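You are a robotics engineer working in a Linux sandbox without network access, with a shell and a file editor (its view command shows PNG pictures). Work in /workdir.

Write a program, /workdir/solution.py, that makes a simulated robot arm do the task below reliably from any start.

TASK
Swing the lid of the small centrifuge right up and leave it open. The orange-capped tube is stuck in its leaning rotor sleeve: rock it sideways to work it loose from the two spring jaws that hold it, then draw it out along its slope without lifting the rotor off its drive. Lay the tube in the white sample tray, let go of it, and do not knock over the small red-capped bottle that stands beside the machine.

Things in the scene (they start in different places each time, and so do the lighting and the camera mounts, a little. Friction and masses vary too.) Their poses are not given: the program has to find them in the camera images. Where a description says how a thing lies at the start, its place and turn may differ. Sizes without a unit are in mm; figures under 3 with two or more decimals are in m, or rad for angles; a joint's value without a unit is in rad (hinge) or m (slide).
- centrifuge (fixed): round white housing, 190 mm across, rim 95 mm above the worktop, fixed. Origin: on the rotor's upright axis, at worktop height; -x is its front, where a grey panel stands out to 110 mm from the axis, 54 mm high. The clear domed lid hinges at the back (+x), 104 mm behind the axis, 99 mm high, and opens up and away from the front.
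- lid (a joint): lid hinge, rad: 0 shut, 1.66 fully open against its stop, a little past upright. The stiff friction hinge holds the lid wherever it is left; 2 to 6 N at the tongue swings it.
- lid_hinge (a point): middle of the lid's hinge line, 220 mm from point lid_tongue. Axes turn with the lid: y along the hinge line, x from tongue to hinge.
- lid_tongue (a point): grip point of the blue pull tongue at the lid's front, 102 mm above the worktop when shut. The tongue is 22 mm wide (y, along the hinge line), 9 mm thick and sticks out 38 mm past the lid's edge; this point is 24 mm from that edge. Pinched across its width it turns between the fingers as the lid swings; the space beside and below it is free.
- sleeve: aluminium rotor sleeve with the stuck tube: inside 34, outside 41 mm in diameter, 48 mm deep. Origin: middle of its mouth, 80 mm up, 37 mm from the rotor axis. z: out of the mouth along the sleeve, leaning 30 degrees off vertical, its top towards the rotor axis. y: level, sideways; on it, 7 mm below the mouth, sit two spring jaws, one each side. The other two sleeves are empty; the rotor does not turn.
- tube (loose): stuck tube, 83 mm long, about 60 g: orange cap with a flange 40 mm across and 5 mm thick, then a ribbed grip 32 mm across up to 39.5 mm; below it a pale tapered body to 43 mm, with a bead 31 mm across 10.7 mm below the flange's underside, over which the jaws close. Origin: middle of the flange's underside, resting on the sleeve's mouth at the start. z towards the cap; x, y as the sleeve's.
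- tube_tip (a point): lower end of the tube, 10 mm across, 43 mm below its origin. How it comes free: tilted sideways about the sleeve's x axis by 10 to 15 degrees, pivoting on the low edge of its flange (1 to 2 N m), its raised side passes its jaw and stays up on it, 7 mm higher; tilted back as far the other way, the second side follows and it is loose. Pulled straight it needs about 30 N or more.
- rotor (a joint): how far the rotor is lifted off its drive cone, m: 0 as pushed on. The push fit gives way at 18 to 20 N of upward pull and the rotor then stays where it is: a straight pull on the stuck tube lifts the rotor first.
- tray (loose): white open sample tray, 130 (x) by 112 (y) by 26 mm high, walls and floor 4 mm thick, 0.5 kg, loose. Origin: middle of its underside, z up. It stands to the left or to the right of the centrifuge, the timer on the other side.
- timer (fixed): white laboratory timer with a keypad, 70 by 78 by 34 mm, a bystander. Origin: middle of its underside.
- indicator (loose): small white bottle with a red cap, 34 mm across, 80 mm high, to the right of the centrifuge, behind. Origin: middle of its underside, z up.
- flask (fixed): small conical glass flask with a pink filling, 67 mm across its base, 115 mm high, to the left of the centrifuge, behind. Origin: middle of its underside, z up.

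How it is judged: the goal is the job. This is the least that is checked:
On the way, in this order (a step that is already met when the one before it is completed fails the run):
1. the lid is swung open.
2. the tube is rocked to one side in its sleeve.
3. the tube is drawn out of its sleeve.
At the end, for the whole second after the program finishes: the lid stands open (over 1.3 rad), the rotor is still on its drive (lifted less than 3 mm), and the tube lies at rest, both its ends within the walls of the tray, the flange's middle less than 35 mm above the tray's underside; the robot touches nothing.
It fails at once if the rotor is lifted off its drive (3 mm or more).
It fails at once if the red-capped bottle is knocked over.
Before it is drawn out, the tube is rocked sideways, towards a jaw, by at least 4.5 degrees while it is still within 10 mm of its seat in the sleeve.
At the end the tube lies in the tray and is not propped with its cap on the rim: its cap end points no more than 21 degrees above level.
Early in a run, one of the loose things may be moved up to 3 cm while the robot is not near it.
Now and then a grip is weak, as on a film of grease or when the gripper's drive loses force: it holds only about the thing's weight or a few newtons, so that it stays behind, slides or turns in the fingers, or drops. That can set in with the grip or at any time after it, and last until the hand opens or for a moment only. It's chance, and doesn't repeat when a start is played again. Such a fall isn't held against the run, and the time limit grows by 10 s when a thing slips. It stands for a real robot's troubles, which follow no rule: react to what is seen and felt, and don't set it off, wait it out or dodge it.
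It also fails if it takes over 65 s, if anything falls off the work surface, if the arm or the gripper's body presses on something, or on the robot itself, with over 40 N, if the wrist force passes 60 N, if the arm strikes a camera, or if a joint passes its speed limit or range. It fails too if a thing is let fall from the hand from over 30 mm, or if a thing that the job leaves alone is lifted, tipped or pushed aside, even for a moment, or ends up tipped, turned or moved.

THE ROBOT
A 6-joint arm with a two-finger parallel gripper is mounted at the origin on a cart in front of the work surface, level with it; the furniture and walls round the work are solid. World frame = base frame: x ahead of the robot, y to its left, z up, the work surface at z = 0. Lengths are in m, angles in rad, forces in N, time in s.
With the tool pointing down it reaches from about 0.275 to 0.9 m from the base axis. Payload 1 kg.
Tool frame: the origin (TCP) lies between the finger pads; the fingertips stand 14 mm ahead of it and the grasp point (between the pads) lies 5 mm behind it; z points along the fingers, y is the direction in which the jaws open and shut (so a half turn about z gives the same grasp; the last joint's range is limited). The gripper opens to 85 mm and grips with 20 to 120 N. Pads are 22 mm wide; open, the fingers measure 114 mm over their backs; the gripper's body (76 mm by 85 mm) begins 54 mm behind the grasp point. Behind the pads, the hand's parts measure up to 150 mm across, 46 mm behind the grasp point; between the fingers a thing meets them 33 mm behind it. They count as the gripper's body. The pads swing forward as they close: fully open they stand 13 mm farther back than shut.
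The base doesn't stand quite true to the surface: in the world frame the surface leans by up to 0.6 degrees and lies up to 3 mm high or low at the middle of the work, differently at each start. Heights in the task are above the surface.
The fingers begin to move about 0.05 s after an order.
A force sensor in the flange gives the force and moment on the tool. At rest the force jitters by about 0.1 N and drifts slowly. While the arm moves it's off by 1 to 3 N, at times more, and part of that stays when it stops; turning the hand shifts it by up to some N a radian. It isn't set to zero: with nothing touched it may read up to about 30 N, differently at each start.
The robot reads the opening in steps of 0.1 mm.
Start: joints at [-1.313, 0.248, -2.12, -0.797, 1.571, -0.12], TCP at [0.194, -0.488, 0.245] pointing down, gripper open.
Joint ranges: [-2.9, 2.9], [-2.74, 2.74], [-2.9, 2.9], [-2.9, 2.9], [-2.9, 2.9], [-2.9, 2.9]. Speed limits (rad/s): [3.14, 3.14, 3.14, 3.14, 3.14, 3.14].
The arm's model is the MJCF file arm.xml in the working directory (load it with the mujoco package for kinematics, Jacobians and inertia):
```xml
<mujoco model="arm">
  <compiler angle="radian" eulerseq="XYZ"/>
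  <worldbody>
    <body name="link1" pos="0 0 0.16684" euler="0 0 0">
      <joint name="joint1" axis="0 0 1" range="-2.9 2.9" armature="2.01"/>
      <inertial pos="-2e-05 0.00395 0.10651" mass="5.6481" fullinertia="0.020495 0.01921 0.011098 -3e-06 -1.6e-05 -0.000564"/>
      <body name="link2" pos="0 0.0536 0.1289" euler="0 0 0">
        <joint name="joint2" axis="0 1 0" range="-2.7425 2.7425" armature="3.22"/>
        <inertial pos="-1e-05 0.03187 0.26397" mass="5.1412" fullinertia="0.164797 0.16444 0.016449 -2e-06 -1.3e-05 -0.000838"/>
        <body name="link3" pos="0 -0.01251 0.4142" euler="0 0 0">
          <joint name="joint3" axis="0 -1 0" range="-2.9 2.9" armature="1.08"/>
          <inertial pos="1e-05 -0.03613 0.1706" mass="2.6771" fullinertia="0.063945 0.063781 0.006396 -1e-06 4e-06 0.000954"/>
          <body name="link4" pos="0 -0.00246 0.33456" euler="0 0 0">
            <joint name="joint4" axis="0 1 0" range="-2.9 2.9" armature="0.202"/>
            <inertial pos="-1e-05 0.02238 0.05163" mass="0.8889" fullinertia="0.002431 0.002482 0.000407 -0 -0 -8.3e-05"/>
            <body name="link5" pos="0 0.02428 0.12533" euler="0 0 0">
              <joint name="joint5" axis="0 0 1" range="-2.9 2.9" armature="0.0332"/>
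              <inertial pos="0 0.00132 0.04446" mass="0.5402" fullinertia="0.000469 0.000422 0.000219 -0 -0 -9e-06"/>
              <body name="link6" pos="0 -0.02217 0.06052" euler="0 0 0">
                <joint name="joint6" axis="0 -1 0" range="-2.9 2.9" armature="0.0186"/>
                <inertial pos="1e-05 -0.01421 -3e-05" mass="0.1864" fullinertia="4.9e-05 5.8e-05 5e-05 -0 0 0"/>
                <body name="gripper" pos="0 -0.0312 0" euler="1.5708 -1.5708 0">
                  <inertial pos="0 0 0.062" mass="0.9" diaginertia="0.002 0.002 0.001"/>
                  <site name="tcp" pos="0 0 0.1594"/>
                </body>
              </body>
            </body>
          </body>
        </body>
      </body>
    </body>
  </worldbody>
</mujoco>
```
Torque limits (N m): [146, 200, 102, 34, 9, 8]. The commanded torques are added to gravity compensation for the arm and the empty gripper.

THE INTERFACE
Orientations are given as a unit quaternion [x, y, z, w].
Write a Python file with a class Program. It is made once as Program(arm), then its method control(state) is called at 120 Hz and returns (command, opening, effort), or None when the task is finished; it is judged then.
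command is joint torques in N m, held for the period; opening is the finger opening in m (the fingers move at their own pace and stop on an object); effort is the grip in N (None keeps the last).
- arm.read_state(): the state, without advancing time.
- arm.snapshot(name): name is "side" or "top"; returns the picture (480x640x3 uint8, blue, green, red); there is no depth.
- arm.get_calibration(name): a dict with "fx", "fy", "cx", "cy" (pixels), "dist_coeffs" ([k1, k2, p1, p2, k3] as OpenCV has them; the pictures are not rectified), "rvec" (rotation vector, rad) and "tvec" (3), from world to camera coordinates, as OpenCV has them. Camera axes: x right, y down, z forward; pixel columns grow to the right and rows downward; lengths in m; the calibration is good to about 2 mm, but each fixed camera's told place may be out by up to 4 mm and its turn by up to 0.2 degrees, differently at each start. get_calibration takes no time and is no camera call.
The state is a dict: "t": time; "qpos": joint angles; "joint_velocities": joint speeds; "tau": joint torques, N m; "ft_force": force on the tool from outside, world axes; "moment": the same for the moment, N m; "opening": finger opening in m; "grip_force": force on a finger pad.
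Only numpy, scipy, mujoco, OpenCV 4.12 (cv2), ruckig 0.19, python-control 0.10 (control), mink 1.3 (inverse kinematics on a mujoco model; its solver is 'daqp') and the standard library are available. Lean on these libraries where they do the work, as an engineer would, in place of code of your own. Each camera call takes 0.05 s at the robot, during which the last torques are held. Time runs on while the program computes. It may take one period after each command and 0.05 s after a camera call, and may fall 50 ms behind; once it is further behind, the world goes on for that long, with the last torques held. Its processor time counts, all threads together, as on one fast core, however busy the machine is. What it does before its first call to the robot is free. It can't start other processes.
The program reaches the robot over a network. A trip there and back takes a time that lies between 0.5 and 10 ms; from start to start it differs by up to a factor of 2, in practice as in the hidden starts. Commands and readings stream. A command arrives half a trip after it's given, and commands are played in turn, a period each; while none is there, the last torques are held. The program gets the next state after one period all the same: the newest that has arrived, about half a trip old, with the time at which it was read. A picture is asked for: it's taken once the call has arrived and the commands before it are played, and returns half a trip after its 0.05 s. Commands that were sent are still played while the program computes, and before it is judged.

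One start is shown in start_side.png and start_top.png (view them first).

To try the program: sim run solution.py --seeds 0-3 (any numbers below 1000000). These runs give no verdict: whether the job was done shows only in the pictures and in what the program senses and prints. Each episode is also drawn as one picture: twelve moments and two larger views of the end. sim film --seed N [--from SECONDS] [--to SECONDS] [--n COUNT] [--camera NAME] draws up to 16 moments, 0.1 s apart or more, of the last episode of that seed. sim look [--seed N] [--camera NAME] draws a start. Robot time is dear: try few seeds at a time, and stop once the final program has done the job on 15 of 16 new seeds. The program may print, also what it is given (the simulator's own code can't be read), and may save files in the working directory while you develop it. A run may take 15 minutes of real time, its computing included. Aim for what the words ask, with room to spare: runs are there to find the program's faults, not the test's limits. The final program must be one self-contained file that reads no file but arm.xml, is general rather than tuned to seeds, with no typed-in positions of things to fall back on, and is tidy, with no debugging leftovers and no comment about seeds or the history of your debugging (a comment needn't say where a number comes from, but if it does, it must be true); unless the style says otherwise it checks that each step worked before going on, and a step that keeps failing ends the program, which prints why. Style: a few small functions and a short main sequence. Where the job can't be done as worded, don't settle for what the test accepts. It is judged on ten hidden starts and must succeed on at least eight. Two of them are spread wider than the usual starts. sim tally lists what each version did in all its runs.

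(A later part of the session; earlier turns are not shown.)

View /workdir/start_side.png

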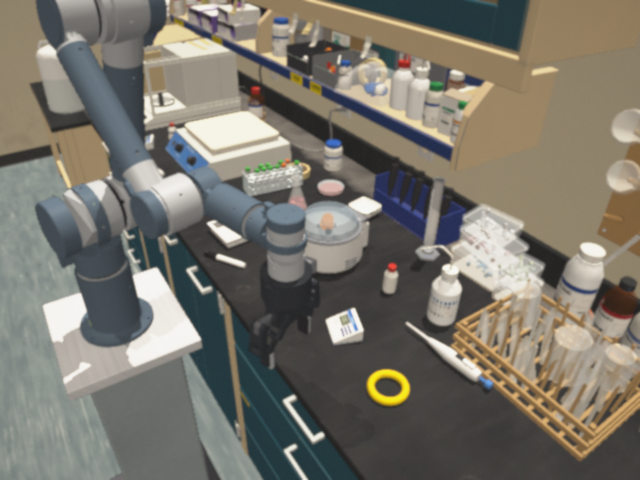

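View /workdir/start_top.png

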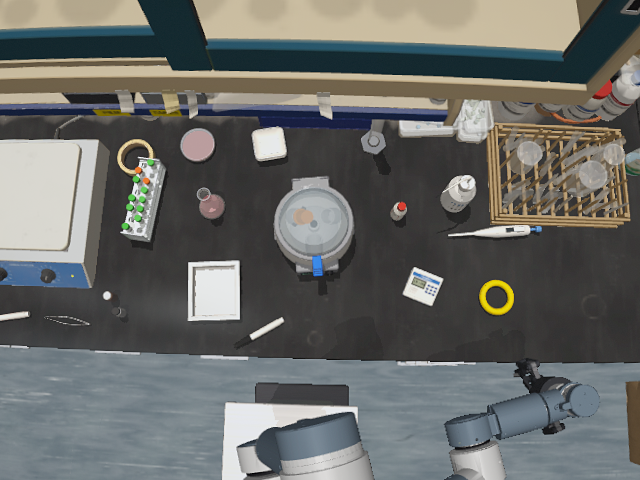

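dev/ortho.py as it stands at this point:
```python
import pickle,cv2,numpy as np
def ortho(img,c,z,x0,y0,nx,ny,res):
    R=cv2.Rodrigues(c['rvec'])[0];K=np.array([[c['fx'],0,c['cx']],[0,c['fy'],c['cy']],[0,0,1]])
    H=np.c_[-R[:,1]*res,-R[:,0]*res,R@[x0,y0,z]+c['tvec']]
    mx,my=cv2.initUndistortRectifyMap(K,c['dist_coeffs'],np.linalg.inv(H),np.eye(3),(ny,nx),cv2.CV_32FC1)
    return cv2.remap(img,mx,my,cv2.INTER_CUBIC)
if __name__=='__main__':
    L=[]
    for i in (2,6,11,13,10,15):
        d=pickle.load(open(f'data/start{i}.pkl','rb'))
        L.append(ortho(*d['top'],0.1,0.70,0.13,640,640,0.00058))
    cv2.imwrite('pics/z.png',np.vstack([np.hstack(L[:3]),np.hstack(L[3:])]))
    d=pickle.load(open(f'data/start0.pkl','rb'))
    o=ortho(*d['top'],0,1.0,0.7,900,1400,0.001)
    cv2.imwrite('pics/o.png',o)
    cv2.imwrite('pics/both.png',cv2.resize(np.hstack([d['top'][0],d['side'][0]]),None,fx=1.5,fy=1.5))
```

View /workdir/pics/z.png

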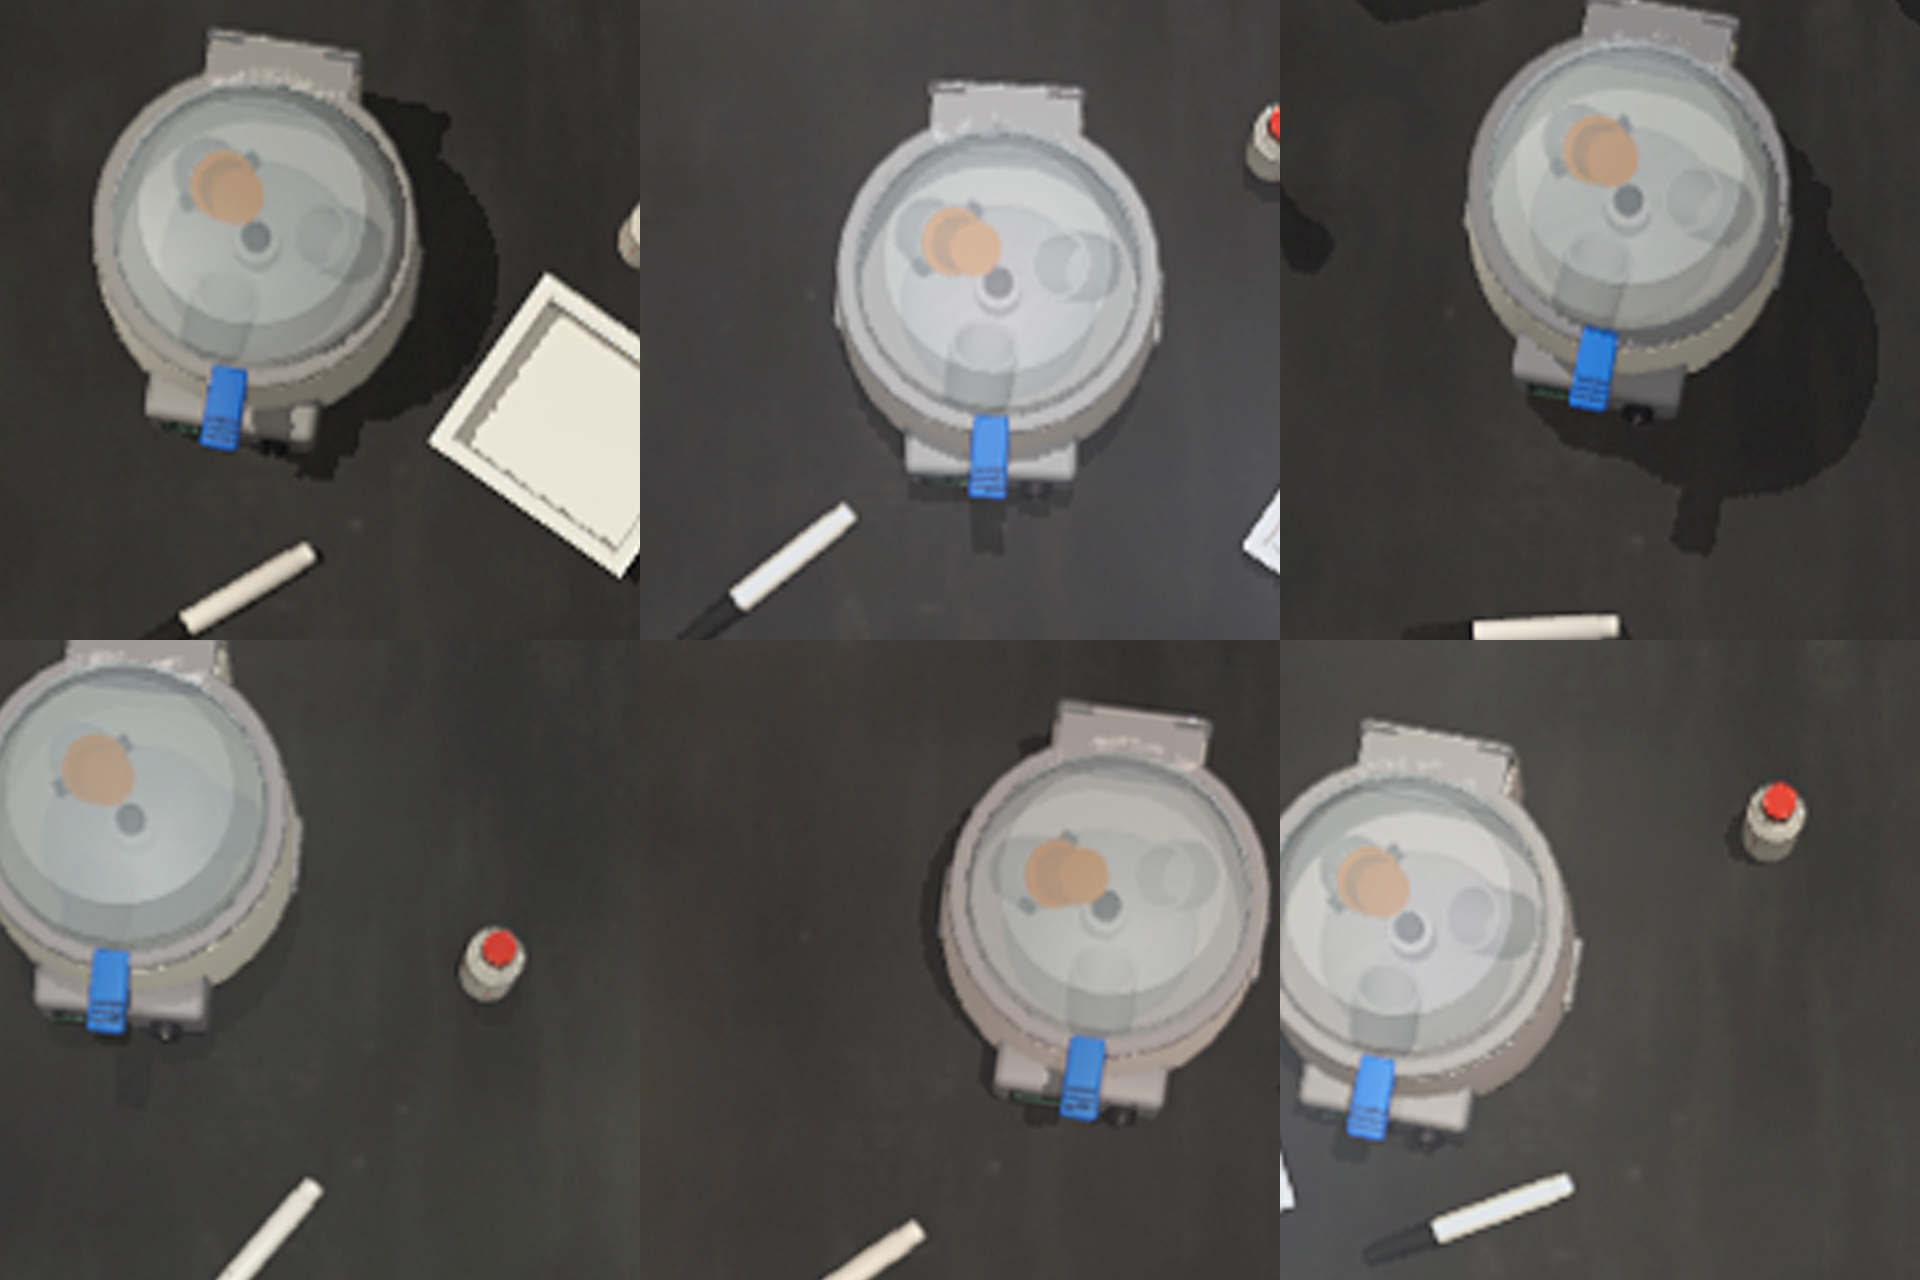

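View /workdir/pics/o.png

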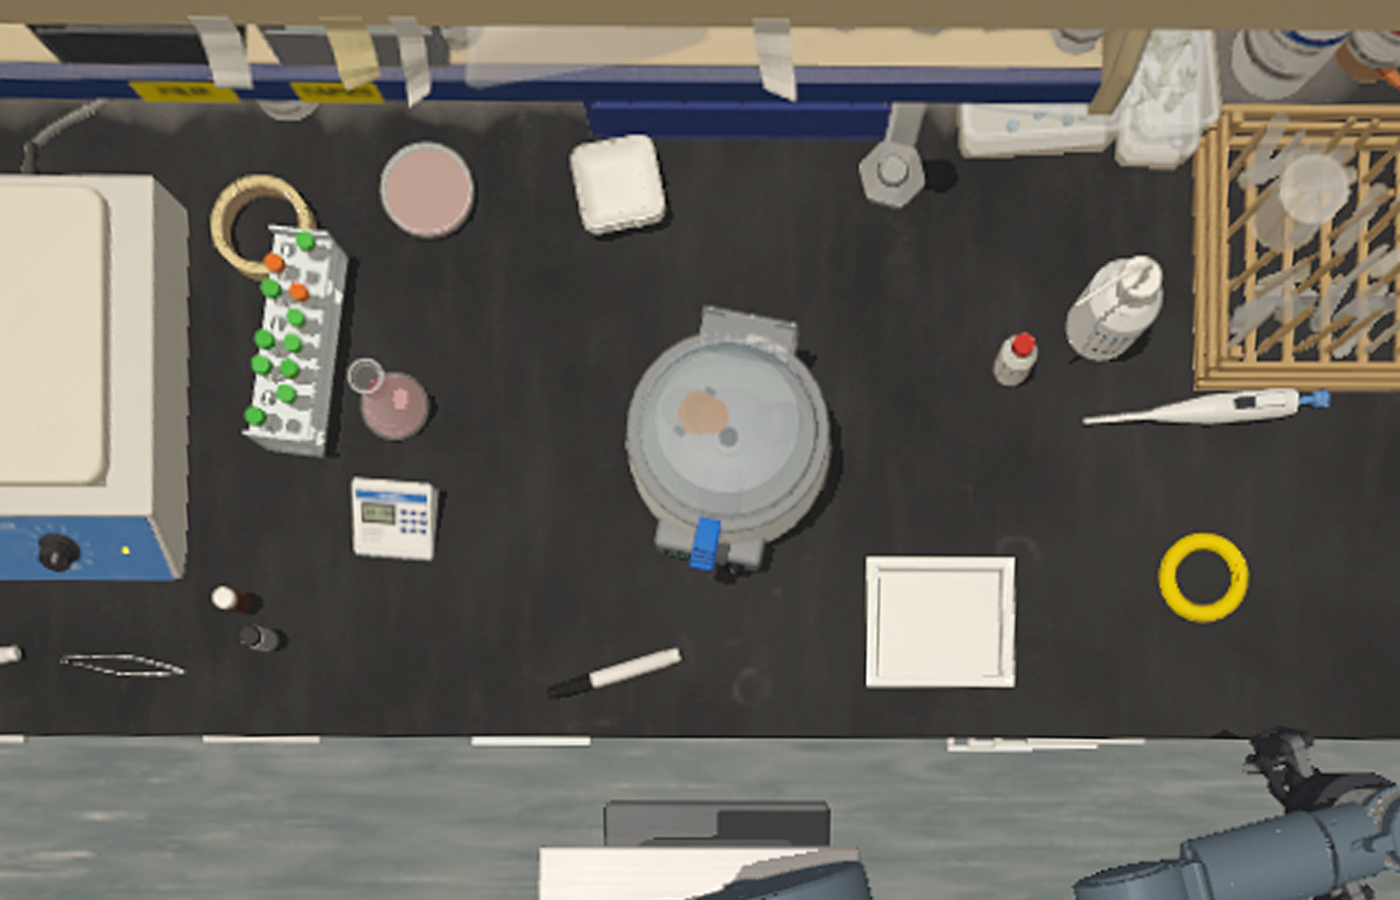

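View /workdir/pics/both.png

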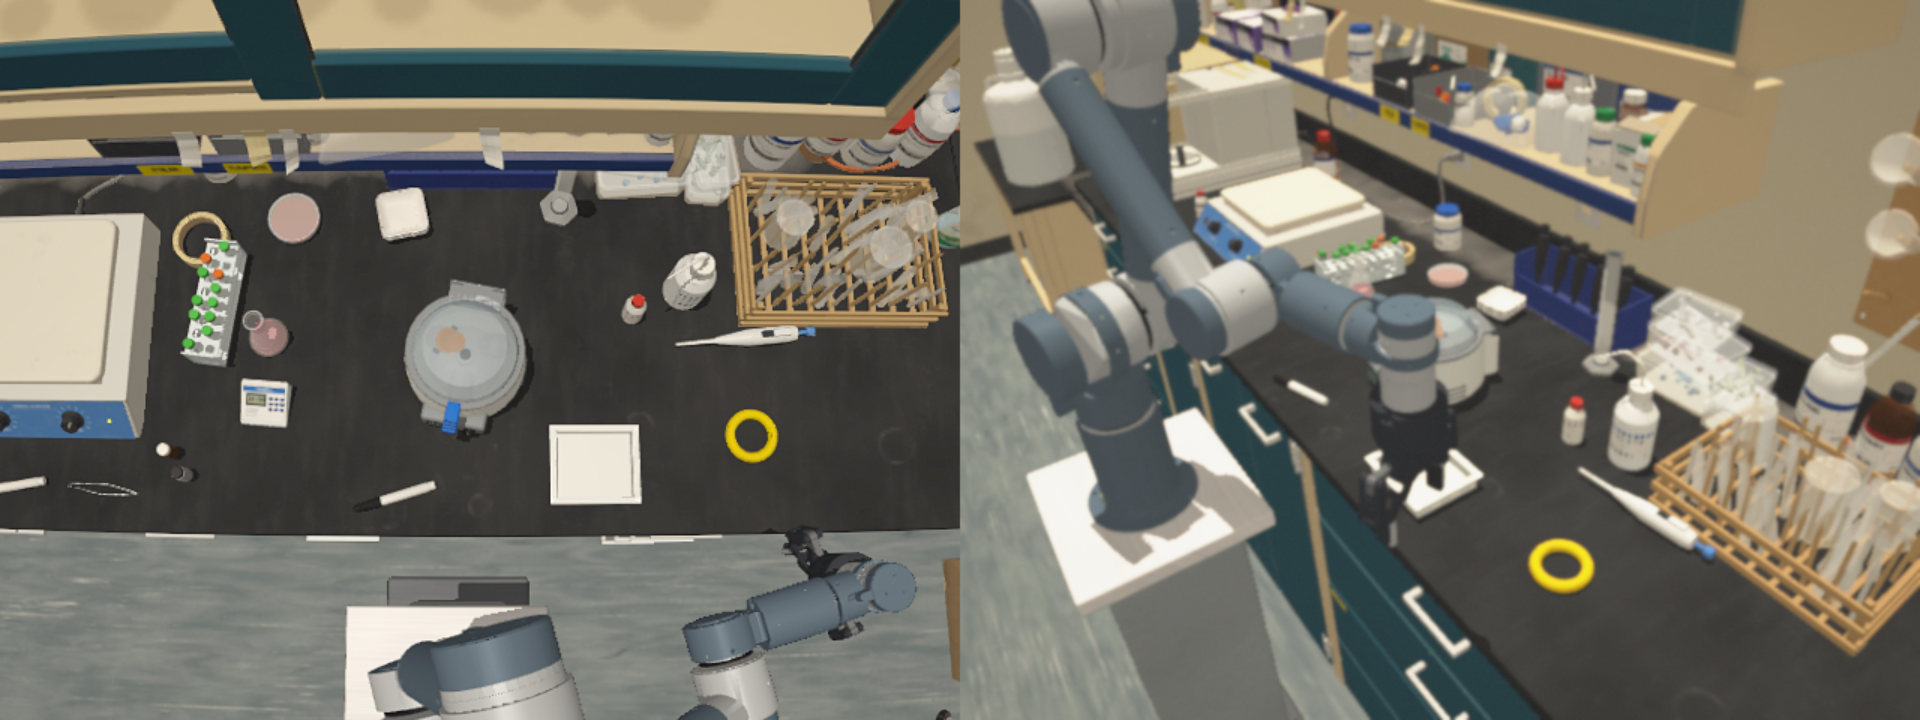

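```bash
cd /workdir; cat > dev/tri.py <<'E'
import pickle,cv2,numpy as np
d=pickle.load(open(f'data/start0.pkl','rb'))
def tri(a,b):
    A=np.zeros((3,3));B=np.zeros(3);rs=[]
    for n,p in(('top',a),('side',(b[0]-960,b[1]))):
        c=d[n][1];R=cv2.Rodrigues(c['rvec'])[0];K=np.array([[c['fx'],0,c['cx']],[0,c['fy'],c['cy']],[0,0,1]])
        u=cv2.undistortPoints(np.array([[p]],float)/1.5,K,c['dist_coeffs'])[0,0];r=R.T@[*u,1];r/=np.linalg.norm(r);o=-R.T@c['tvec']
        P=np.eye(3)-np.outer(r,r);A+=P;B+=P@o;rs.append((P,o))
    x=np.linalg.solve(A,B);return x.round(3),np.linalg.norm(rs[0][0]@(x-rs[0][1])).round(3)
print('cab',tri((885,140),(1738,120)),tri((885,108),(1738,85)))
print('shelf',tri((675,172),(1637,228)),tri((166,170),(1390,112)))
print('wash',tri((703,263),(1640,385)))
print('bottle',tri((638,301),(1577,402)))
print('rack',tri((188,343),(1325,262)))
E
python dev/tri.py
```

```text
cab (array([ 0.66 , -0.486,  0.573]), np.float64(0.006)) (array([ 0.676, -0.47 ,  0.608]), np.float64(0.009))
shelf (array([ 0.723, -0.31 ,  0.356]), np.float64(0.003)) (array([0.722, 0.357, 0.381]), np.float64(0.001))
wash (array([ 0.67 , -0.398,  0.143]), np.float64(0.003))
bottle (array([ 0.631, -0.308,  0.073]), np.float64(0.002))
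rack (array([0.57 , 0.425, 0.055]), np.float64(0.001))
```

```bash
cd /workdir; cat > dev/v1.py <<'E'
import sys;sys.path.insert(0,'dev')
from ortho import *
from scipy.optimize import least_squares
from scipy import ndimage as ni
SH=[]
for i in range(16):
    d=pickle.load(open(f'data/start{i}.pkl','rb'));img,c=d['top']
    R=cv2.Rodrigues(c['rvec'])[0];eye=-R.T@c['tvec']
    def move(p,z0,z1): return eye[:2]+(p-eye[:2])*(eye[2]-z1)/(eye[2]-z0)
    W=lambda rc:np.array([.8,.3])-np.array(rc)*.001
    o=ortho(img,c,.095,.8,.3,550,600,.001).astype(np.float32)
    m=(o[...,0]-o[...,2]>60).astype(np.uint8);m=cv2.morphologyEx(m,cv2.MORPH_CLOSE,np.ones((5,5)));m=cv2.morphologyEx(m,cv2.MORPH_OPEN,np.ones((13,13)))
    n,l,st,ce=cv2.connectedComponentsWithStats(m);k=1+np.argmax(st[1:,4]);t=ce[k][::-1]
    rect=cv2.minAreaRect(np.argwhere(l==k).astype(np.float32))
    g=o[...,2];dog=ni.gaussian_filter(g,5)-ni.gaussian_filter(g,10)
    r0,c0=int(t[0]-105),int(t[1]);w=dog[r0-12:r0+15,c0-35:c0+35];kn=np.array(np.unravel_index(w.argmin(),w.shape))+[r0-12,c0-35]
    yaw=np.arctan2(*(t-kn)[::-1])
    an=yaw+np.radians(np.r_[np.arange(35,98,2),-np.arange(35,98,2)]);u=-np.c_[np.cos(an),np.sin(an)]
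    rr=np.arange(85,112,.25);P=kn+u[:,None]*rr[None,:,None];pr=ni.map_coordinates(o.mean(2),[P[...,0],P[...,1]],order=1)
    e=rr[ni.gaussian_filter1d(pr,4,axis=1,order=1).argmin(1)];Q=kn+u*e[:,None]
    s=least_squares(lambda x:np.linalg.norm(Q-x[:2],axis=1)-x[2],[*kn,95],loss='soft_l1',f_scale=.5).x
    C=W(s[:2]);K=W(kn);T=move(W(t),.095,.1065)
    zk=eye[2]-(eye[2]-.095)*(C[0]-eye[0])/(K[0]-eye[0])
    print(i,'C',C.round(4),'R %.1f'%s[2],'knob-C',((move(K,.095,.08)-C)*1e3).round(1),'zk %.3f'%zk,'tongue d %.1f'%(np.linalg.norm(T-C)*1e3),'yaw %.1f'%np.degrees(np.arctan2(*(C-T)[::-1])),np.round(rect[1],1),n-1)
    SH.append(ortho(img,c,.356,.8,.3,200,480,.00125))
    cv2.line(SH[-1],(0,64),(480,64),(0,255,0));p=((np.array([.8,.3])-C-[.125,0])/.00125)[::-1].astype(int);cv2.circle(SH[-1],tuple(p),4,(0,0,255),-1)
cv2.imwrite('pics/z.png',np.vstack([np.hstack(SH[i:i+4]) for i in range(0,16,4)]))
E
python dev/v1.py
```

View /workdir/pics/z.png

```text
0 C [ 0.5459 -0.0292] R 94.4 knob-C [-0.4 -0.6] zk 0.078 tongue d 108.3 yaw -10.9 [22.7 47.9] 1
1 C [0.5764 0.0852] R 93.6 knob-C [-0.7  0.5] zk 0.077 tongue d 108.2 yaw 10.4 [48.  22.2] 1
2 C [ 0.5694 -0.0169] R 94.0 knob-C [-0.5 -0.4] zk 0.078 tongue d 108.8 yaw -8.8 [22.2 48. ] 1
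3 C [ 0.5224 -0.1558] R 93.5 knob-C [-1.1 -0.2] zk 0.075 tongue d 108.9 yaw 1.4 [21. 47.] 1
4 C [ 0.5606 -0.0433] R 93.2 knob-C [-1.  -0.5] zk 0.076 tongue d 108.4 yaw -9.5 [22.8 47.9] 1
5 C [0.5832 0.0623] R 94.3 knob-C [-0.   0.2] zk 0.080 tongue d 107.7 yaw -4.4 [22.6 47.7] 1
6 C [ 0.5426 -0.0776] R 93.6 knob-C [-1.2 -0.4] zk 0.075 tongue d 109.2 yaw -2.7 [22. 47.] 1
7 C [0.5639 0.0178] R 93.9 knob-C [-1.1  0. ] zk 0.076 tongue d 108.9 yaw -5.5 [22.6 48.3] 1
8 C [0.5529 0.0438] R 93.4 knob-C [-2.2 -0.7] zk 0.071 tongue d 109.7 yaw 6.9 [47.4 21.9] 1
9 C [ 0.5956 -0.0273] R 93.2 knob-C [-2.4 -0.3] zk 0.072 tongue d 109.2 yaw 6.2 [22. 47.] 1
10 C [ 0.5524 -0.142 ] R 93.3 knob-C [-1.9  0.1] zk 0.072 tongue d 108.6 yaw -8.2 [21.6 47.6] 1
11 C [ 0.5913 -0.0719] R 93.6 knob-C [-1.  -0.3] zk 0.077 tongue d 108.6 yaw -10.5 [22.5 48.1] 1
12 C [0.5394 0.0499] R 95.3 knob-C [ 1.3 -0.6] zk 0.085 tongue d 106.1 yaw -7.2 [23.1 48.3] 1
13 C [0.6009 0.0568] R 95.4 knob-C [ 1.1 -0.2] zk 0.084 tongue d 106.2 yaw -5.1 [22.2 47.9] 1
14 C [ 0.5984 -0.0331] R 93.8 knob-C [-1.9 -0.6] zk 0.073 tongue d 109.6 yaw 8.2 [48.6 22.3] 1
15 C [0.5389 0.0583] R 94.2 knob-C [-0.2 -0.6] zk 0.079 tongue d 107.1 yaw -9.5 [23.1 47.9] 1
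```

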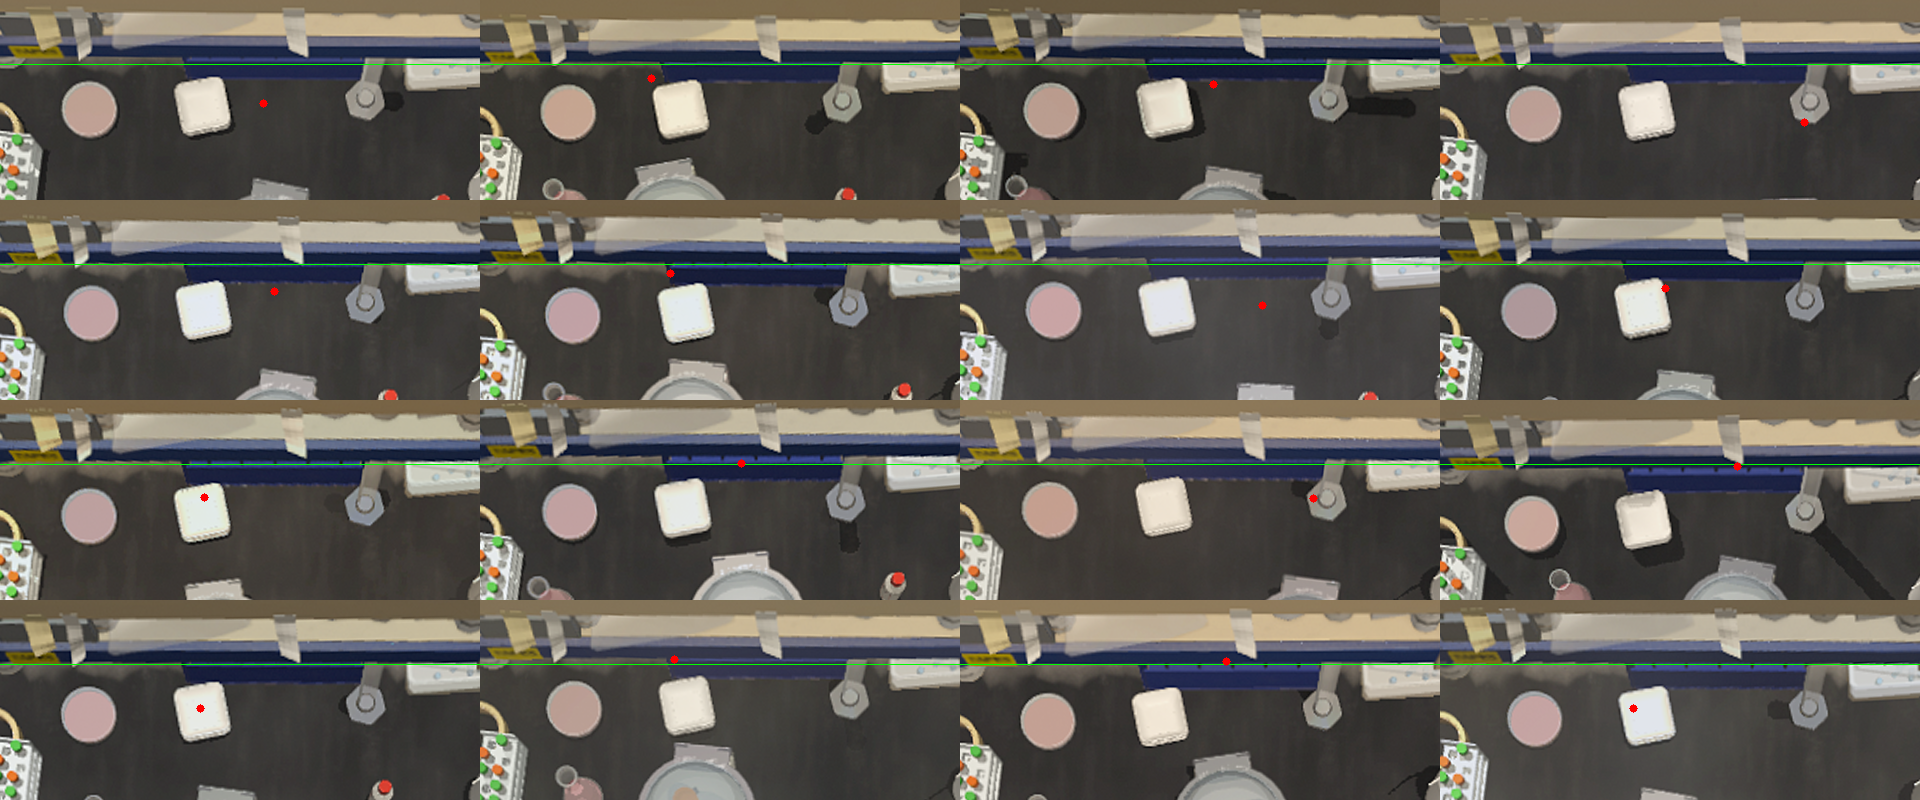

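```bash
cd /workdir; cat > solution.py <<'E'
"""Open the centrifuge, rock the stuck tube loose, draw it out and lay it in the tray."""
import cv2
import mink
import mujoco
import numpy as np
import ruckig
from scipy import ndimage
from scipy.spatial.transform import Rotation

DT = 1 / 120
X, Y, Z = np.eye(3)

# The things (m, rad).
KNOB_Z = 0.082
TONGUE_TOP = 0.1065
TONGUE_WIDTH = 0.022
LID_STOP = 1.66
SLEEVE_LEAN = np.radians(30)
CAP_WIDTH = 0.032
TRAY_RIM = 0.026
TRAY_FLOOR = 0.004
TRAY_LIP = np.array([0.144, 0.126])
TRAY_INSIDE = np.array([0.122, 0.104])

# How they are handled (m, rad, N).
TONGUE_REACH = 0.223
HAND_LEAN = np.radians(65)
CAP_GRIP = 0.026
ROCK = np.radians(14)
PULL_LIMIT = 10
LAY_SLOPE = np.radians(22)
TRAVEL_Z = 0.22

# The arm.
KP, KD = 1200, 50
DRY_FRICTION = np.array([4.3, 6.4, 3.1, 1.4, 0.44, 0.25])
VISCOUS_FRICTION = np.array([3.0, 2.0, 1.8, 0.7, 0.28, 0.17])
JOINT_SPEED = [1.6, 1.4, 1.6, 1.8, 1.8, 2.4]
JOINT_ACCEL = [4, 4, 4, 5, 5, 7]
OUT_OF_VIEW = np.array([1.0, -0.15, -2.3, -0.58, np.pi / 2])


class Failure(Exception):
    """A step that cannot be completed."""


# ---------------------------------------------------------------- geometry

def shift(x=0.0, y=0.0, z=0.0):
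    pose = np.eye(4)
    pose[:3, 3] = x, y, z
    return pose


def turn(axis, angle):
    pose = np.eye(4)
    pose[:3, :3] = cv2.Rodrigues(axis * float(angle))[0]
    return pose


def apply(pose, points):
    return np.asarray(points) @ pose[:3, :3].T + pose[:3, 3]


def heading(vector):
    return np.arctan2(vector[1], vector[0])


DOWN = turn(X, np.pi)
HALF_TURNS = np.eye(4), turn(Z, np.pi)


def lid_frame(machine, angle):
    return machine @ shift(0.104, 0, 0.099) @ turn(Y, angle)


def sleeve_frame(machine, azimuth):
    return machine @ turn(Z, azimuth) @ shift(0.037, 0, 0.080) @ turn(Y, -SLEEVE_LEAN)


def ring(radius, z):
    angle = np.linspace(0, 2 * np.pi, 24, endpoint=False)
    return np.c_[radius * np.cos(angle), radius * np.sin(angle), np.full(24, z)]


CAP_POINTS = np.vstack([ring(0.020, 0), ring(0.020, 0.005), ring(0.016, 0.0395)])


# ------------------------------------------------------------------ vision

class Picture:
    """One camera picture with its calibration."""

    def __init__(self, arm, name):
        c = arm.get_calibration(name)
        self.image = arm.snapshot(name)
        self.matrix = np.array([[c["fx"], 0, c["cx"]], [0, c["fy"], c["cy"]], [0, 0, 1]])
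        self.distortion = np.asarray(c["dist_coeffs"], float)
        self.rvec, self.tvec = np.asarray(c["rvec"], float), np.asarray(c["tvec"], float)
        self.rotation = cv2.Rodrigues(self.rvec)[0]
        self.eye = -self.rotation.T @ self.tvec

    def onto(self, points, z):
        """Where the sight lines through the points meet the level z."""
        rays = np.asarray(points) - self.eye
        return self.eye + rays * (z - self.eye[2]) / rays[..., 2:]


class Plan:
    """A picture redrawn as a map of the level z: rows run along x, columns along y."""

    def __init__(self, picture, z, low=(0.26, -0.55), high=(0.80, 0.50), step=0.002):
        self.corner, self.step = np.array([*low, z]), step
        rows, columns = np.round(np.subtract(high, low) / step).astype(int)
        r = picture.rotation
        to_camera = np.c_[r[:, 1] * step, r[:, 0] * step, r @ self.corner + picture.tvec]
        maps = cv2.initUndistortRectifyMap(picture.matrix, picture.distortion, np.linalg.inv(to_camera),
                                           np.eye(3), (columns, rows), cv2.CV_32FC1)
        self.image = cv2.remap(picture.image, *maps, cv2.INTER_LINEAR).astype(np.float32)
        self.blue, self.green, self.red = cv2.split(self.image)

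    @classmethod
    def around(cls, picture, point, radius):
        return cls(picture, point[2], point[:2] - radius, point[:2] + radius, 0.0005)

    def world(self, cells):
        return self.corner + np.asarray(cells) @ np.eye(2, 3) * self.step

    def cells(self, points):
        return (np.asarray(points) - self.corner)[..., :2] / self.step

    def disc(self, diameter):
        size = int(diameter / self.step) | 1
        return cv2.getStructuringElement(cv2.MORPH_ELLIPSE, (size, size))

    def thick(self, mask, width):
        """The mask without its parts that are thinner than width."""
        return cv2.morphologyEx(mask.astype(np.uint8), cv2.MORPH_OPEN, self.disc(width))

    def blobs(self, mask, least, most):
        """The world points of each patch of the mask whose area is between least and most."""
        count, labels, stats, _ = cv2.connectedComponentsWithStats(mask.astype(np.uint8))
        return [self.world(np.argwhere(labels == k)) for k in range(1, count)
                if least < stats[k, cv2.CC_STAT_AREA] * self.step ** 2 < most]

    def tongue_blue(self):
        return (self.blue > 1.6 * self.red + 15) & (self.green > self.red + 20)

    def orange(self):
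        return (self.red > 1.25 * self.blue + 10) & (self.red > 1.1 * self.green) & (self.green > self.blue + 8)

    def clutter(self):
        """Whatever is lighter than the worktop."""
        light = self.image.max(axis=2)
        return light > np.percentile(light, 35) + 40


def find_machine(top):
    """The centrifuge's frame, from the blue tongue and the rotor's dark knob behind it."""
    plan = Plan(top, TONGUE_TOP)
    best_contrast, machine = 4.0, None
    for blob in plan.blobs(plan.thick(plan.tongue_blue(), 0.010), 6e-4, 15e-4):
        near = Plan.around(top, blob.mean(axis=0), 0.04)
        blueness = near.blue - near.red
        points = near.world(np.argwhere(blueness > np.percentile(blueness, 95) / 2))
        tongue = points.mean(axis=0)
        along = np.linalg.eigh(np.cov(points.T))[1][:, -1]
        guess = tongue + 0.107 * along * np.sign(along[0])
        hub = Plan.around(top, np.array([*guess[:2], KNOB_Z]), 0.045)
        spot = cv2.GaussianBlur(hub.red, (0, 0), 20) - cv2.GaussianBlur(hub.red, (0, 0), 10)
        places = hub.world(np.moveaxis(np.indices(spot.shape), 0, -1))[..., :2]
        spot[np.abs(np.linalg.norm(places - tongue[:2], axis=-1) - 0.107) > 0.006] = 0
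        spot[np.linalg.norm(places - guess[:2], axis=-1) > 0.025] = 0
        if spot.max() > best_contrast:
            best_contrast, knob = spot.max(), places.reshape(-1, 2)[spot.argmax()]
            machine = shift(*knob) @ turn(Z, heading(knob - tongue[:2]))
    if machine is None:
        raise Failure("the centrifuge is not to be seen")
    return machine


def outline_middle(top, points, z):
    """Centroid on the level z of the outline of a convex body."""
    hull = cv2.convexHull((1000 * top.onto(points, z)[:, :2]).astype(np.float32))
    m = cv2.moments(hull)
    return np.array([m["m10"], m["m01"], 0]) / m["m00"] / 1000 + z * Z


def find_sleeve(top, machine):
    """Azimuth on the rotor of the sleeve that holds the orange cap."""
    plan = Plan.around(top, apply(machine, 0.1 * Z), 0.07)
    blobs = plan.blobs(plan.thick(plan.orange(), 0.006), 7e-4, 25e-4)
    if not blobs:
        raise Failure("no orange cap is to be seen in the rotor")
    seen = max(blobs, key=len).mean(axis=0)
    azimuths = np.radians(np.arange(-180, 180, 1.0))
    misses = [np.linalg.norm(outline_middle(top, apply(sleeve_frame(machine, a), CAP_POINTS), 0.1) - seen)
              for a in azimuths]
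    print('sleeve', np.degrees(azimuths[np.argmin(misses)]), min(misses))
    return azimuths[np.argmin(misses)]


def rectangle(plan, size, yaw, span):
    """A filled, turned rectangle in the middle of a square of span cells."""
    corners = apply(turn(Z, yaw), np.array([[1, 1, 0], [1, -1, 0], [-1, -1, 0], [-1, 1, 0]]) * [*size, 0] / 2)
    cells = corners[:, 1::-1] / plan.step + (span - 1) / 2
    return cv2.fillConvexPoly(np.zeros((span, span), np.float32), np.round(cells * 16).astype(np.int32), 1, shift=4)


def match_tray(plan, yaws):
    """Best fit of a filled rectangle with an empty margin round it: score, frame."""
    mask, span = plan.clutter().astype(np.float32), int(0.23 / plan.step) | 1
    best = -np.inf, None
    for yaw in yaws:
        inner = rectangle(plan, TRAY_LIP, yaw, span)
        margin = rectangle(plan, TRAY_LIP + 0.024, yaw, span) - inner
        score = cv2.filter2D(mask, -1, inner / inner.sum() - 0.5 * margin / margin.sum())
        if score.max() > best[0]:
            place = plan.world(np.unravel_index(score.argmax(), score.shape))
            best = score.max(), shift(*place[:2]) @ turn(Z, yaw)
    return best


def find_tray(top):
    _, rough = match_tray(Plan(top, TRAY_RIM, step=0.005), np.radians(np.arange(0, 180, 10)))
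    near = Plan(top, TRAY_RIM, rough[:2, 3] - 0.16, rough[:2, 3] + 0.16)
    yaws = np.radians(np.r_[-8:9:2, 82:99:2]) + heading(rough[:3, 0])
    score, tray = match_tray(near, yaws)
    print('tray', score, tray[:2, 3], np.degrees(heading(tray[:3, 0])))
    if score < 0.75:
        raise Failure("the tray is not to be seen")
    return tray


def free_space(top, machine, tray):
    """A function giving each point's level distance from anything bulky but the tray."""
    plan = Plan(top, 0, low=(0.28, -0.65), high=(0.85, 0.65), step=0.003)
    places = plan.world(np.moveaxis(np.indices(plan.red.shape), 0, -1))
    in_tray = apply(np.linalg.inv(tray), top.onto(places, TRAY_RIM))[..., :2]
    taken = plan.thick(plan.clutter() & (np.abs(in_tray) > TRAY_LIP / 2 + 0.006).any(axis=-1), 0.02) > 0
    in_machine = apply(np.linalg.inv(machine), places)[..., :2]
    taken |= (np.abs(in_machine - [0.13, 0]) < [0.04, 0.11]).all(axis=-1)
    distance = ndimage.distance_transform_edt(~taken) * plan.step
    return lambda points: ndimage.map_coordinates(distance, plan.cells(points).T, order=1, mode="nearest")


# ------------------------------------------------------------------ motion

def profile(start, goal, speed, accel):
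    """Positions, one a period, of a smooth move from rest to rest."""
    n = len(start)
    move, trajectory = ruckig.InputParameter(n), ruckig.Trajectory(n)
    move.current_position, move.target_position = list(start), list(goal)
    move.max_velocity, move.max_acceleration, move.max_jerk = list(speed), list(accel), [10 * a for a in accel]
    ruckig.Ruckig(n).calculate(move, trajectory)
    for t in np.arange(0, trajectory.duration, DT) + DT:
        yield np.array(trajectory.at_time(min(t, trajectory.duration))[0])


class Robot:
    """The arm's servo and moves. Methods that take time are generators of commands."""

    def __init__(self, arm):
        self.arm = arm
        self.model = mujoco.MjModel.from_xml_path("arm.xml")
        self.data = mujoco.MjData(self.model)
        self.kinematics = mink.Configuration(self.model)
        self.task = mink.FrameTask("tcp", "site", position_cost=1, orientation_cost=1)
        self.state = self.q = None
        self.v, self.mass = np.zeros(6), np.eye(6)
        self.opening, self.effort = 0.085, 20
        self.reading, self.zero = np.zeros(3), np.zeros(3)

    def sense(self, state):
        if self.state is None:
            self.q, self.reading = np.array(state["qpos"]), np.array(state["ft_force"])
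        self.state = state
        self.reading = self.reading + 0.3 * (state["ft_force"] - self.reading)

    @property
    def force(self):
        return self.reading - self.zero

    def pose_at(self, q, name="tcp", kind="site"):
        self.kinematics.update(q)
        return self.kinematics.get_transform_frame_to_world(name, kind).as_matrix()

    @property
    def goal(self):
        """The pose that the tool is told to hold."""
        return self.pose_at(self.q)

    @property
    def pose(self):
        """The pose that the tool has."""
        return self.pose_at(self.state["qpos"])

    def refine(self, q, pose, steps):
        self.kinematics.update(q)
        self.task.set_target(mink.SE3.from_matrix(pose))
        for _ in range(steps):
            change = mink.solve_ik(self.kinematics, [self.task], 1.0, "daqp", damping=1e-6, limits=[])
            self.kinematics.integrate_inplace(change / max(1, 2 * np.abs(change).max()), 1.0)
        return self.kinematics.q

    def solve(self, pose):
        """Elbow-up joint angles for a pose, or None if it is out of comfortable reach."""
        q = np.r_[heading(pose[:3, 3]), OUT_OF_VIEW[1:], 0]
        q[5] = heading(self.pose_at(q)[:3, :3].T @ pose[:3, 0])
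        q = self.refine(q, pose, 10)
        q[5] = (q[5] + np.pi) % (2 * np.pi) - np.pi
        reached = np.abs(self.pose_at(q) - pose).max() < 1e-3
        return q if reached and (np.abs(q) < self.model.jnt_range[:, 1] - 0.1).all() else None

    def servo(self, q):
        """One period of computed-torque control towards q."""
        v = (q - self.q) / DT
        accel = np.clip((v - self.v) / DT, -10, 10)
        self.data.qpos, self.data.qvel = self.state["qpos"], 0
        mujoco.mj_forward(self.model, self.data)
        mujoco.mj_fullM(self.model, self.data, self.mass)
        accel += KP * (self.q - self.state["qpos"]) + KD * (self.v - self.state["joint_velocities"])
        self.q, self.v = q, v
        torque = self.mass @ accel + DRY_FRICTION * np.tanh(v / 0.02) + VISCOUS_FRICTION * v
        yield torque, self.opening, self.effort

    def wait(self, seconds):
        for _ in range(round(seconds / DT)):
            yield from self.servo(self.q)

    def tare(self):
        yield from self.wait(0.2)
        self.zero = self.reading

    def look(self, name):
        """A picture, taken while the arm rests on its gravity compensation."""
        yield from self.wait(0.1)
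        yield np.zeros(6), self.opening, self.effort
        return Picture(self.arm, name)

    def move_joints(self, goal):
        for q in profile(self.q, goal, JOINT_SPEED, JOINT_ACCEL):
            yield from self.servo(q)

    def move_to(self, pose):
        q = self.solve(pose)
        if q is None:
            raise Failure(f"the place {pose[:3, 3].round(3)} is out of reach")
        yield from self.move_joints(q)

    def compliance(self):
        """How far the servo lets the tool go per newton, as a matrix."""
        jacobian = np.zeros((3, 6))
        mujoco.mj_jacSite(self.model, self.data, jacobian, None, 0)
        return jacobian @ np.linalg.solve(KP * self.mass, jacobian.T)

    def follow(self, path, length, speed, give=None, pull=np.zeros(3), until=None):
        """Lead the tool along path(0..length). Returns how far it came before until(s) held.

        give(s) projects on the directions in which the tool yields, keeping up the force pull."""
        offset, s = np.zeros(3), 0.0
        for s, in profile([0], [length], [speed], [5 * speed]):
            if until and until(s):
                return s
            if give:
                free = give(s)
                offset += 10 * DT * free @ self.compliance() @ free @ (self.force + pull)
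            yield from self.servo(self.refine(self.q, shift(*offset) @ path(s), 1))
        return length

    def slide(self, vector, speed, **options):
        """Move the tool in a straight line. Returns whether it went all the way."""
        start, length = self.goal, np.linalg.norm(vector)
        come = yield from self.follow(lambda s: shift(*vector * s / length) @ start, length, speed, **options)
        return come == length

    def feel(self, vector, speed, limit):
        """Slide until the force against the move passes limit. Returns whether it did."""
        along = vector / np.linalg.norm(vector)
        return not (yield from self.slide(vector, speed, until=lambda s: -self.force @ along > limit))

    def pinch(self, width, effort):
        """Close on a thing, letting it centre the hand. Returns whether it is held."""
        start, wide = self.goal, self.opening
        across = np.outer(start[:3, 1], start[:3, 1])

        def closing(s):
            self.opening = max(0, wide - s)
            return start
        self.effort = 20
        yield from self.follow(closing, wide - width + 0.015, 0.04, give=lambda s: across)
        self.opening, self.effort, start = 0, effort, self.goal
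        yield from self.follow(lambda s: start, 0.1, 1, give=lambda s: across)
        return self.holds(width)

    def holds(self, width):
        return abs(self.state["opening"] - width) < 0.005

    def release(self, opening):
        self.opening = opening
        yield from self.wait(0.15 + abs(opening - self.state["opening"]) / 0.13)

    def park(self):
        yield from self.move_joints(np.r_[OUT_OF_VIEW, self.q[5]])


def all_but(direction):
    return np.eye(3) - np.outer(direction, direction)


# ------------------------------------------------------------------- steps

def tongue_grip(machine, angle):
    """Tool pose on the tongue. The hand leans back as the lid rises, to stay clear of the shelf."""
    lean = HAND_LEAN * angle / LID_STOP
    return lid_frame(machine, angle) @ shift(-TONGUE_REACH, 0, 0.003) @ turn(Y, -angle - lean) @ DOWN


def swing_lid(robot, machine, angle):
    """Pinch the tongue and swing the lid to its stop. Returns the camera's sideways error."""
    flip = min(HALF_TURNS, key=lambda f: abs(heading(robot.pose_at(np.r_[0, OUT_OF_VIEW[1:], 0])[:3, :3].T @ (machine @ DOWN @ f)[:3, 0])))
    grip = tongue_grip(machine, angle) @ flip
    robot.opening = 0.055
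    yield from robot.move_to(grip @ shift(z=-0.07))
    yield from robot.tare()
    yield from robot.feel(0.07 * grip[:3, 2], 0.10, 12)
    yield from robot.tare()
    held = yield from robot.pinch(TONGUE_WIDTH, 25)
    error = machine[:3, 1] * (machine[:3, 1] @ (robot.pose - grip)[:3, 3])
    print('tongue', held, error, robot.state['opening'], robot.state['t'])

    def tangent(a):
        return lid_frame(machine, a)[:3, 2]
    for end, speed, limit in (LID_STOP - 0.12, 0.6, 20), (LID_STOP + 0.08, 0.12, 12):
        offset = shift(*(robot.goal - tongue_grip(machine, angle))[:3, 3])
        angle += yield from robot.follow(
            lambda s: offset @ tongue_grip(machine, angle + s) @ flip, end - angle, speed,
            give=lambda s: all_but(tangent(angle + s)),
            until=lambda s: -robot.force @ tangent(angle + s) > limit or not robot.holds(TONGUE_WIDTH))
        print('lid', angle, (robot.pose - tongue_grip(machine, angle))[:3, 3], robot.force, robot.state['opening'], robot.state['t'])
    yield from robot.release(0.05)
    yield from robot.slide(-0.07 * robot.goal[:3, 2], 0.2)
    return error


def tube_grip(tube):
    """Upright tool pose on the cap, with the jaws level and across the tube."""
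    return shift(*apply(tube, CAP_GRIP * Z)) @ turn(Z, heading(tube[:3, 1]) - np.pi / 2) @ DOWN


def plan_laying(robot, tube, tray, clearance):
    """Choose the grip and the way of lying that leave the most room. Returns both tool poses."""
    grip = tube_grip(tube)
    in_hand = np.linalg.inv(tube) @ grip
    footprint = np.array([[0, 0.05, -0.05], [0, -0.05, -0.05], [0, 0, -0.10], [0, 0, -0.16]])
    radii = np.array([0.02, 0.02, 0.05, 0.045])
    options = []
    for yaw in np.radians(np.arange(0, 360, 10)):
        height = TRAY_FLOOR + 0.043 * np.sin(LAY_SLOPE) + 0.005
        laid = tray @ turn(Z, yaw) @ shift(z=height) @ turn(Y, LAY_SLOPE - np.pi / 2)
        hand = laid @ in_hand
        ends = apply(np.linalg.inv(tray) @ laid, np.vstack([CAP_POINTS, ring(0.005, -0.043)]))[:, :2]
        room = min((TRAY_INSIDE / 2 - np.abs(ends)).min(), (clearance(apply(hand, footprint)) - radii).min())
        options.append((room, hand))
    for room, hand in sorted(options, key=lambda option: -option[0]):
        for flip in HALF_TURNS:
            q, q_grip = robot.solve(hand @ flip), robot.solve(grip @ flip)
            if q is None or q_grip is None or abs(q_grip[5]) > 2.6:
                continue
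            if robot.pose_at(q, "link4", "body")[2, 3] > 0.14 and hand[0, 2] > -0.45:
                print('lay', room, np.degrees(heading(-hand[:3, 2])), q.round(2), q_grip.round(2))
                return grip @ flip, hand @ flip
    raise Failure("there is no room to lay the tube in the tray")


def rock(robot, sleeve, tilt):
    """Tilt the held tube to one side, then to the other, and back, pulling on it lightly."""
    axis, side, out = sleeve[:3, :3].T
    for change in tilt, -2 * tilt, tilt:
        start = robot.goal
        pivot = start[:3, 3] - CAP_GRIP * out

        def path(s):
            return shift(*pivot) @ turn(axis, np.sign(change) * s) @ shift(*-pivot) @ start
        yield from robot.follow(path, abs(change), 0.2, give=lambda s: np.eye(3), pull=3 * out)
        print('rock', sleeve[:3, :3].T @ (robot.pose - sleeve)[:3, 3], robot.state['t'])


def main(robot):
    top = yield from robot.look("top")
    machine = find_machine(top)
    error = yield from swing_lid(robot, machine, 0)
    yield from robot.park()
    top = yield from robot.look("top")
    side = yield from robot.look("side")
    sleeve = shift(*error) @ sleeve_frame(machine, find_sleeve(top, machine))
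    tray = find_tray(top)
    grip, lay = plan_laying(robot, sleeve, shift(*error) @ tray, free_space(top, machine, tray))
    out = sleeve[:3, 2]
    robot.opening = 0.06
    yield from robot.move_to(shift(*0.09 * out) @ grip)
    yield from robot.tare()
    yield from robot.feel(-0.09 * out, 0.1, 10)
    yield from robot.tare()
    held = yield from robot.pinch(CAP_WIDTH, 100)
    print('cap', held, sleeve[:3, :3].T @ (robot.pose - sleeve)[:3, 3], robot.state['opening'], robot.state['t'])
    yield from rock(robot, sleeve, ROCK)
    free = yield from robot.slide(0.06 * out, 0.03, give=lambda s: all_but(out), until=lambda s: -robot.force @ out > PULL_LIMIT)
    print('draw', free, robot.state['opening'], robot.state['t'])
    if not free:
        raise Failure("stuck")
    yield from robot.slide((TRAVEL_Z - robot.goal[2, 3]) * Z, 0.2)
    upright = turn(Z, heading(lay[:3, 1]) - heading(robot.goal[:3, 1])) @ robot.goal
    upright[:3, 3] = *lay[:2, 3], TRAVEL_Z
    yield from robot.move_to(upright)
    yield from robot.move_to(shift(z=0.06) @ lay)
    yield from robot.tare()
    yield from robot.feel(-0.045 * Z, 0.08, 6)
    yield from robot.tare()
    yield from robot.feel(-0.03 * Z, 0.02, 3)
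    print('laid', (robot.pose - lay)[:3, 3], robot.state['t'])
    yield from robot.release(0.05)
    yield from robot.slide(0.1 * Z, 0.15)
    yield from robot.move_to(upright)
    yield from robot.park()
    top = yield from robot.look("top")
    side = yield from robot.look("side")


class Program:
    def __init__(self, arm):
        self.robot = Robot(arm)
        self.steps = main(self.robot)

    def control(self, state):
        self.robot.sense(state)
        try:
            return next(self.steps, None)
        except Failure as failure:
            print(f"Stopped at {state['t']:.1f} s: {failure}")
            return None
E
cat > dev/tail.py <<'E'

# ---- development logging
import pickle as _pk, traceback as _tb
_PICS=[]
_init=Picture.__init__
def _pinit(self,arm,name):
    _init(self,arm,name); _PICS.append((name,self.image,arm.get_calibration(name)))
Picture.__init__=_pinit
_P=Program
class Program(_P):
    def __init__(s,arm):
        np.set_printoptions(precision=4,suppress=True)
        _P.__init__(s,arm); s.L=[]; s.key=int(abs(arm.get_calibration('top')['tvec'][0])*1e7); print('KEY',s.key)
    def control(s,st):
        try: r=_P.control(s,st)
        except Exception: _tb.print_exc(); r=None
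        R=s.robot
        s.L.append(np.r_[st['t'],st['qpos'],R.q,st['ft_force'],st['moment'],R.zero,st['opening'],st['grip_force'],R.opening])
        if r is None or (len(s.L)%600==0 and len(s.L)>1 and _PERIODIC):
            _pk.dump((np.array(s.L),_PICS if r is None else []),open(f'data/run{s.key}.pkl','wb'))
        return r
_PERIODIC=False
E
cat > dev/go.sh <<'E'
#!/bin/bash
cd /workdir; cat solution.py dev/tail.py $2 > dev/logged.py; sim run dev/logged.py --seeds $1 | tee -a dev/all.log
E
chmod +x dev/go.sh
cat > dev/off.py <<'E'
import sys,pickle,time;sys.path.insert(0,'.')
from solution import *
np.set_printoptions(precision=4,suppress=True)
class A:
    def __init__(s,d):s.d=d
    def snapshot(s,n):return s.d[n][0]
    def get_calibration(s,n):return s.d[n][1]
def pic(rec): return Picture(A({rec[0]:rec[1:]}),rec[0])
if __name__=='__main__':
  r=Robot(None);print(r.pose_at(np.r_[OUT_OF_VIEW,0]))
  for i in range(16):
    top=Picture(A(pickle.load(open(f'data/start{i}.pkl','rb'))),'top');t=[time.process_time()]
    m=find_machine(top);t.append(time.process_time());print('---',i,m[:2,3],np.degrees(heading(m[:3,0])))
    s=sleeve_frame(m,find_sleeve(top,m));t.append(time.process_time());tr=find_tray(top);t.append(time.process_time())
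    plan_laying(r,s,tr,free_space(top,m,tr));t.append(time.process_time());print(np.diff(t))
E
python dev/off.py
```

```text
[[ 0.5403  0.8415  0.0004  0.1654]
 [ 0.8415 -0.5403  0.0007  0.374 ]
 [ 0.0008 -0.     -1.      0.3095]
 [ 0.      0.      0.      1.    ]]
--- 0 [ 0.5446 -0.0295] -11.226980940107573
sleeve 62.0 0.00013924399679251086
tray 0.99664426 [ 0.375 -0.237] 90.0
lay 0.01952821544612491 -60.00000000000001 [-0.79  0.72 -1.92 -0.42  1.73  0.2 ] [-0.13  0.64 -2.12 -1.2   1.57  2.12]
[0.0317 0.0654 0.3752 0.0444]
--- 1 [0.5753 0.0849] 10.496573526592629
sleeve 53.0 0.0007674975427697836
tray 0.97917134 [0.415 0.288] 64.0
lay 0.019528215446124937 -86.00000000000001 [ 0.16  1.03 -2.41 -1.94  2.23 -1.45] [ 0.07  0.68 -2.01 -1.12  1.57 -1.03]
[0.0238 0.068  0.3696 0.0375]
--- 2 [ 0.5684 -0.0175] -9.252014920266982
sleeve 39.0 0.001188635105876201
tray 0.97309566 [ 0.467 -0.215] 53.99999999999999
lay 0.01952821544612491 -96.00000000000003 [-0.79  0.76 -1.99 -0.72  2.07 -2.38] [-0.12  0.68 -2.03 -1.14  1.57 -0.64]
[0.019  0.0627 0.368  0.0367]
--- 3 [ 0.5205 -0.1558] 1.4921459214529675
Traceback (most recent call last):
  File "/workdir/dev/off.py", line 14, in <module>
    s=sleeve_frame(m,find_sleeve(top,m));t.append(time.process_time());tr=find_tray(top);t.append(time.process_time())
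                     ~~~~~~~~~~~^^^^^^^
  File "/workdir/solution.py", line 194, in find_sleeve
    raise Failure("no orange cap is to be seen in the rotor")
solution.Failure: no orange cap is to be seen in the rotor
```

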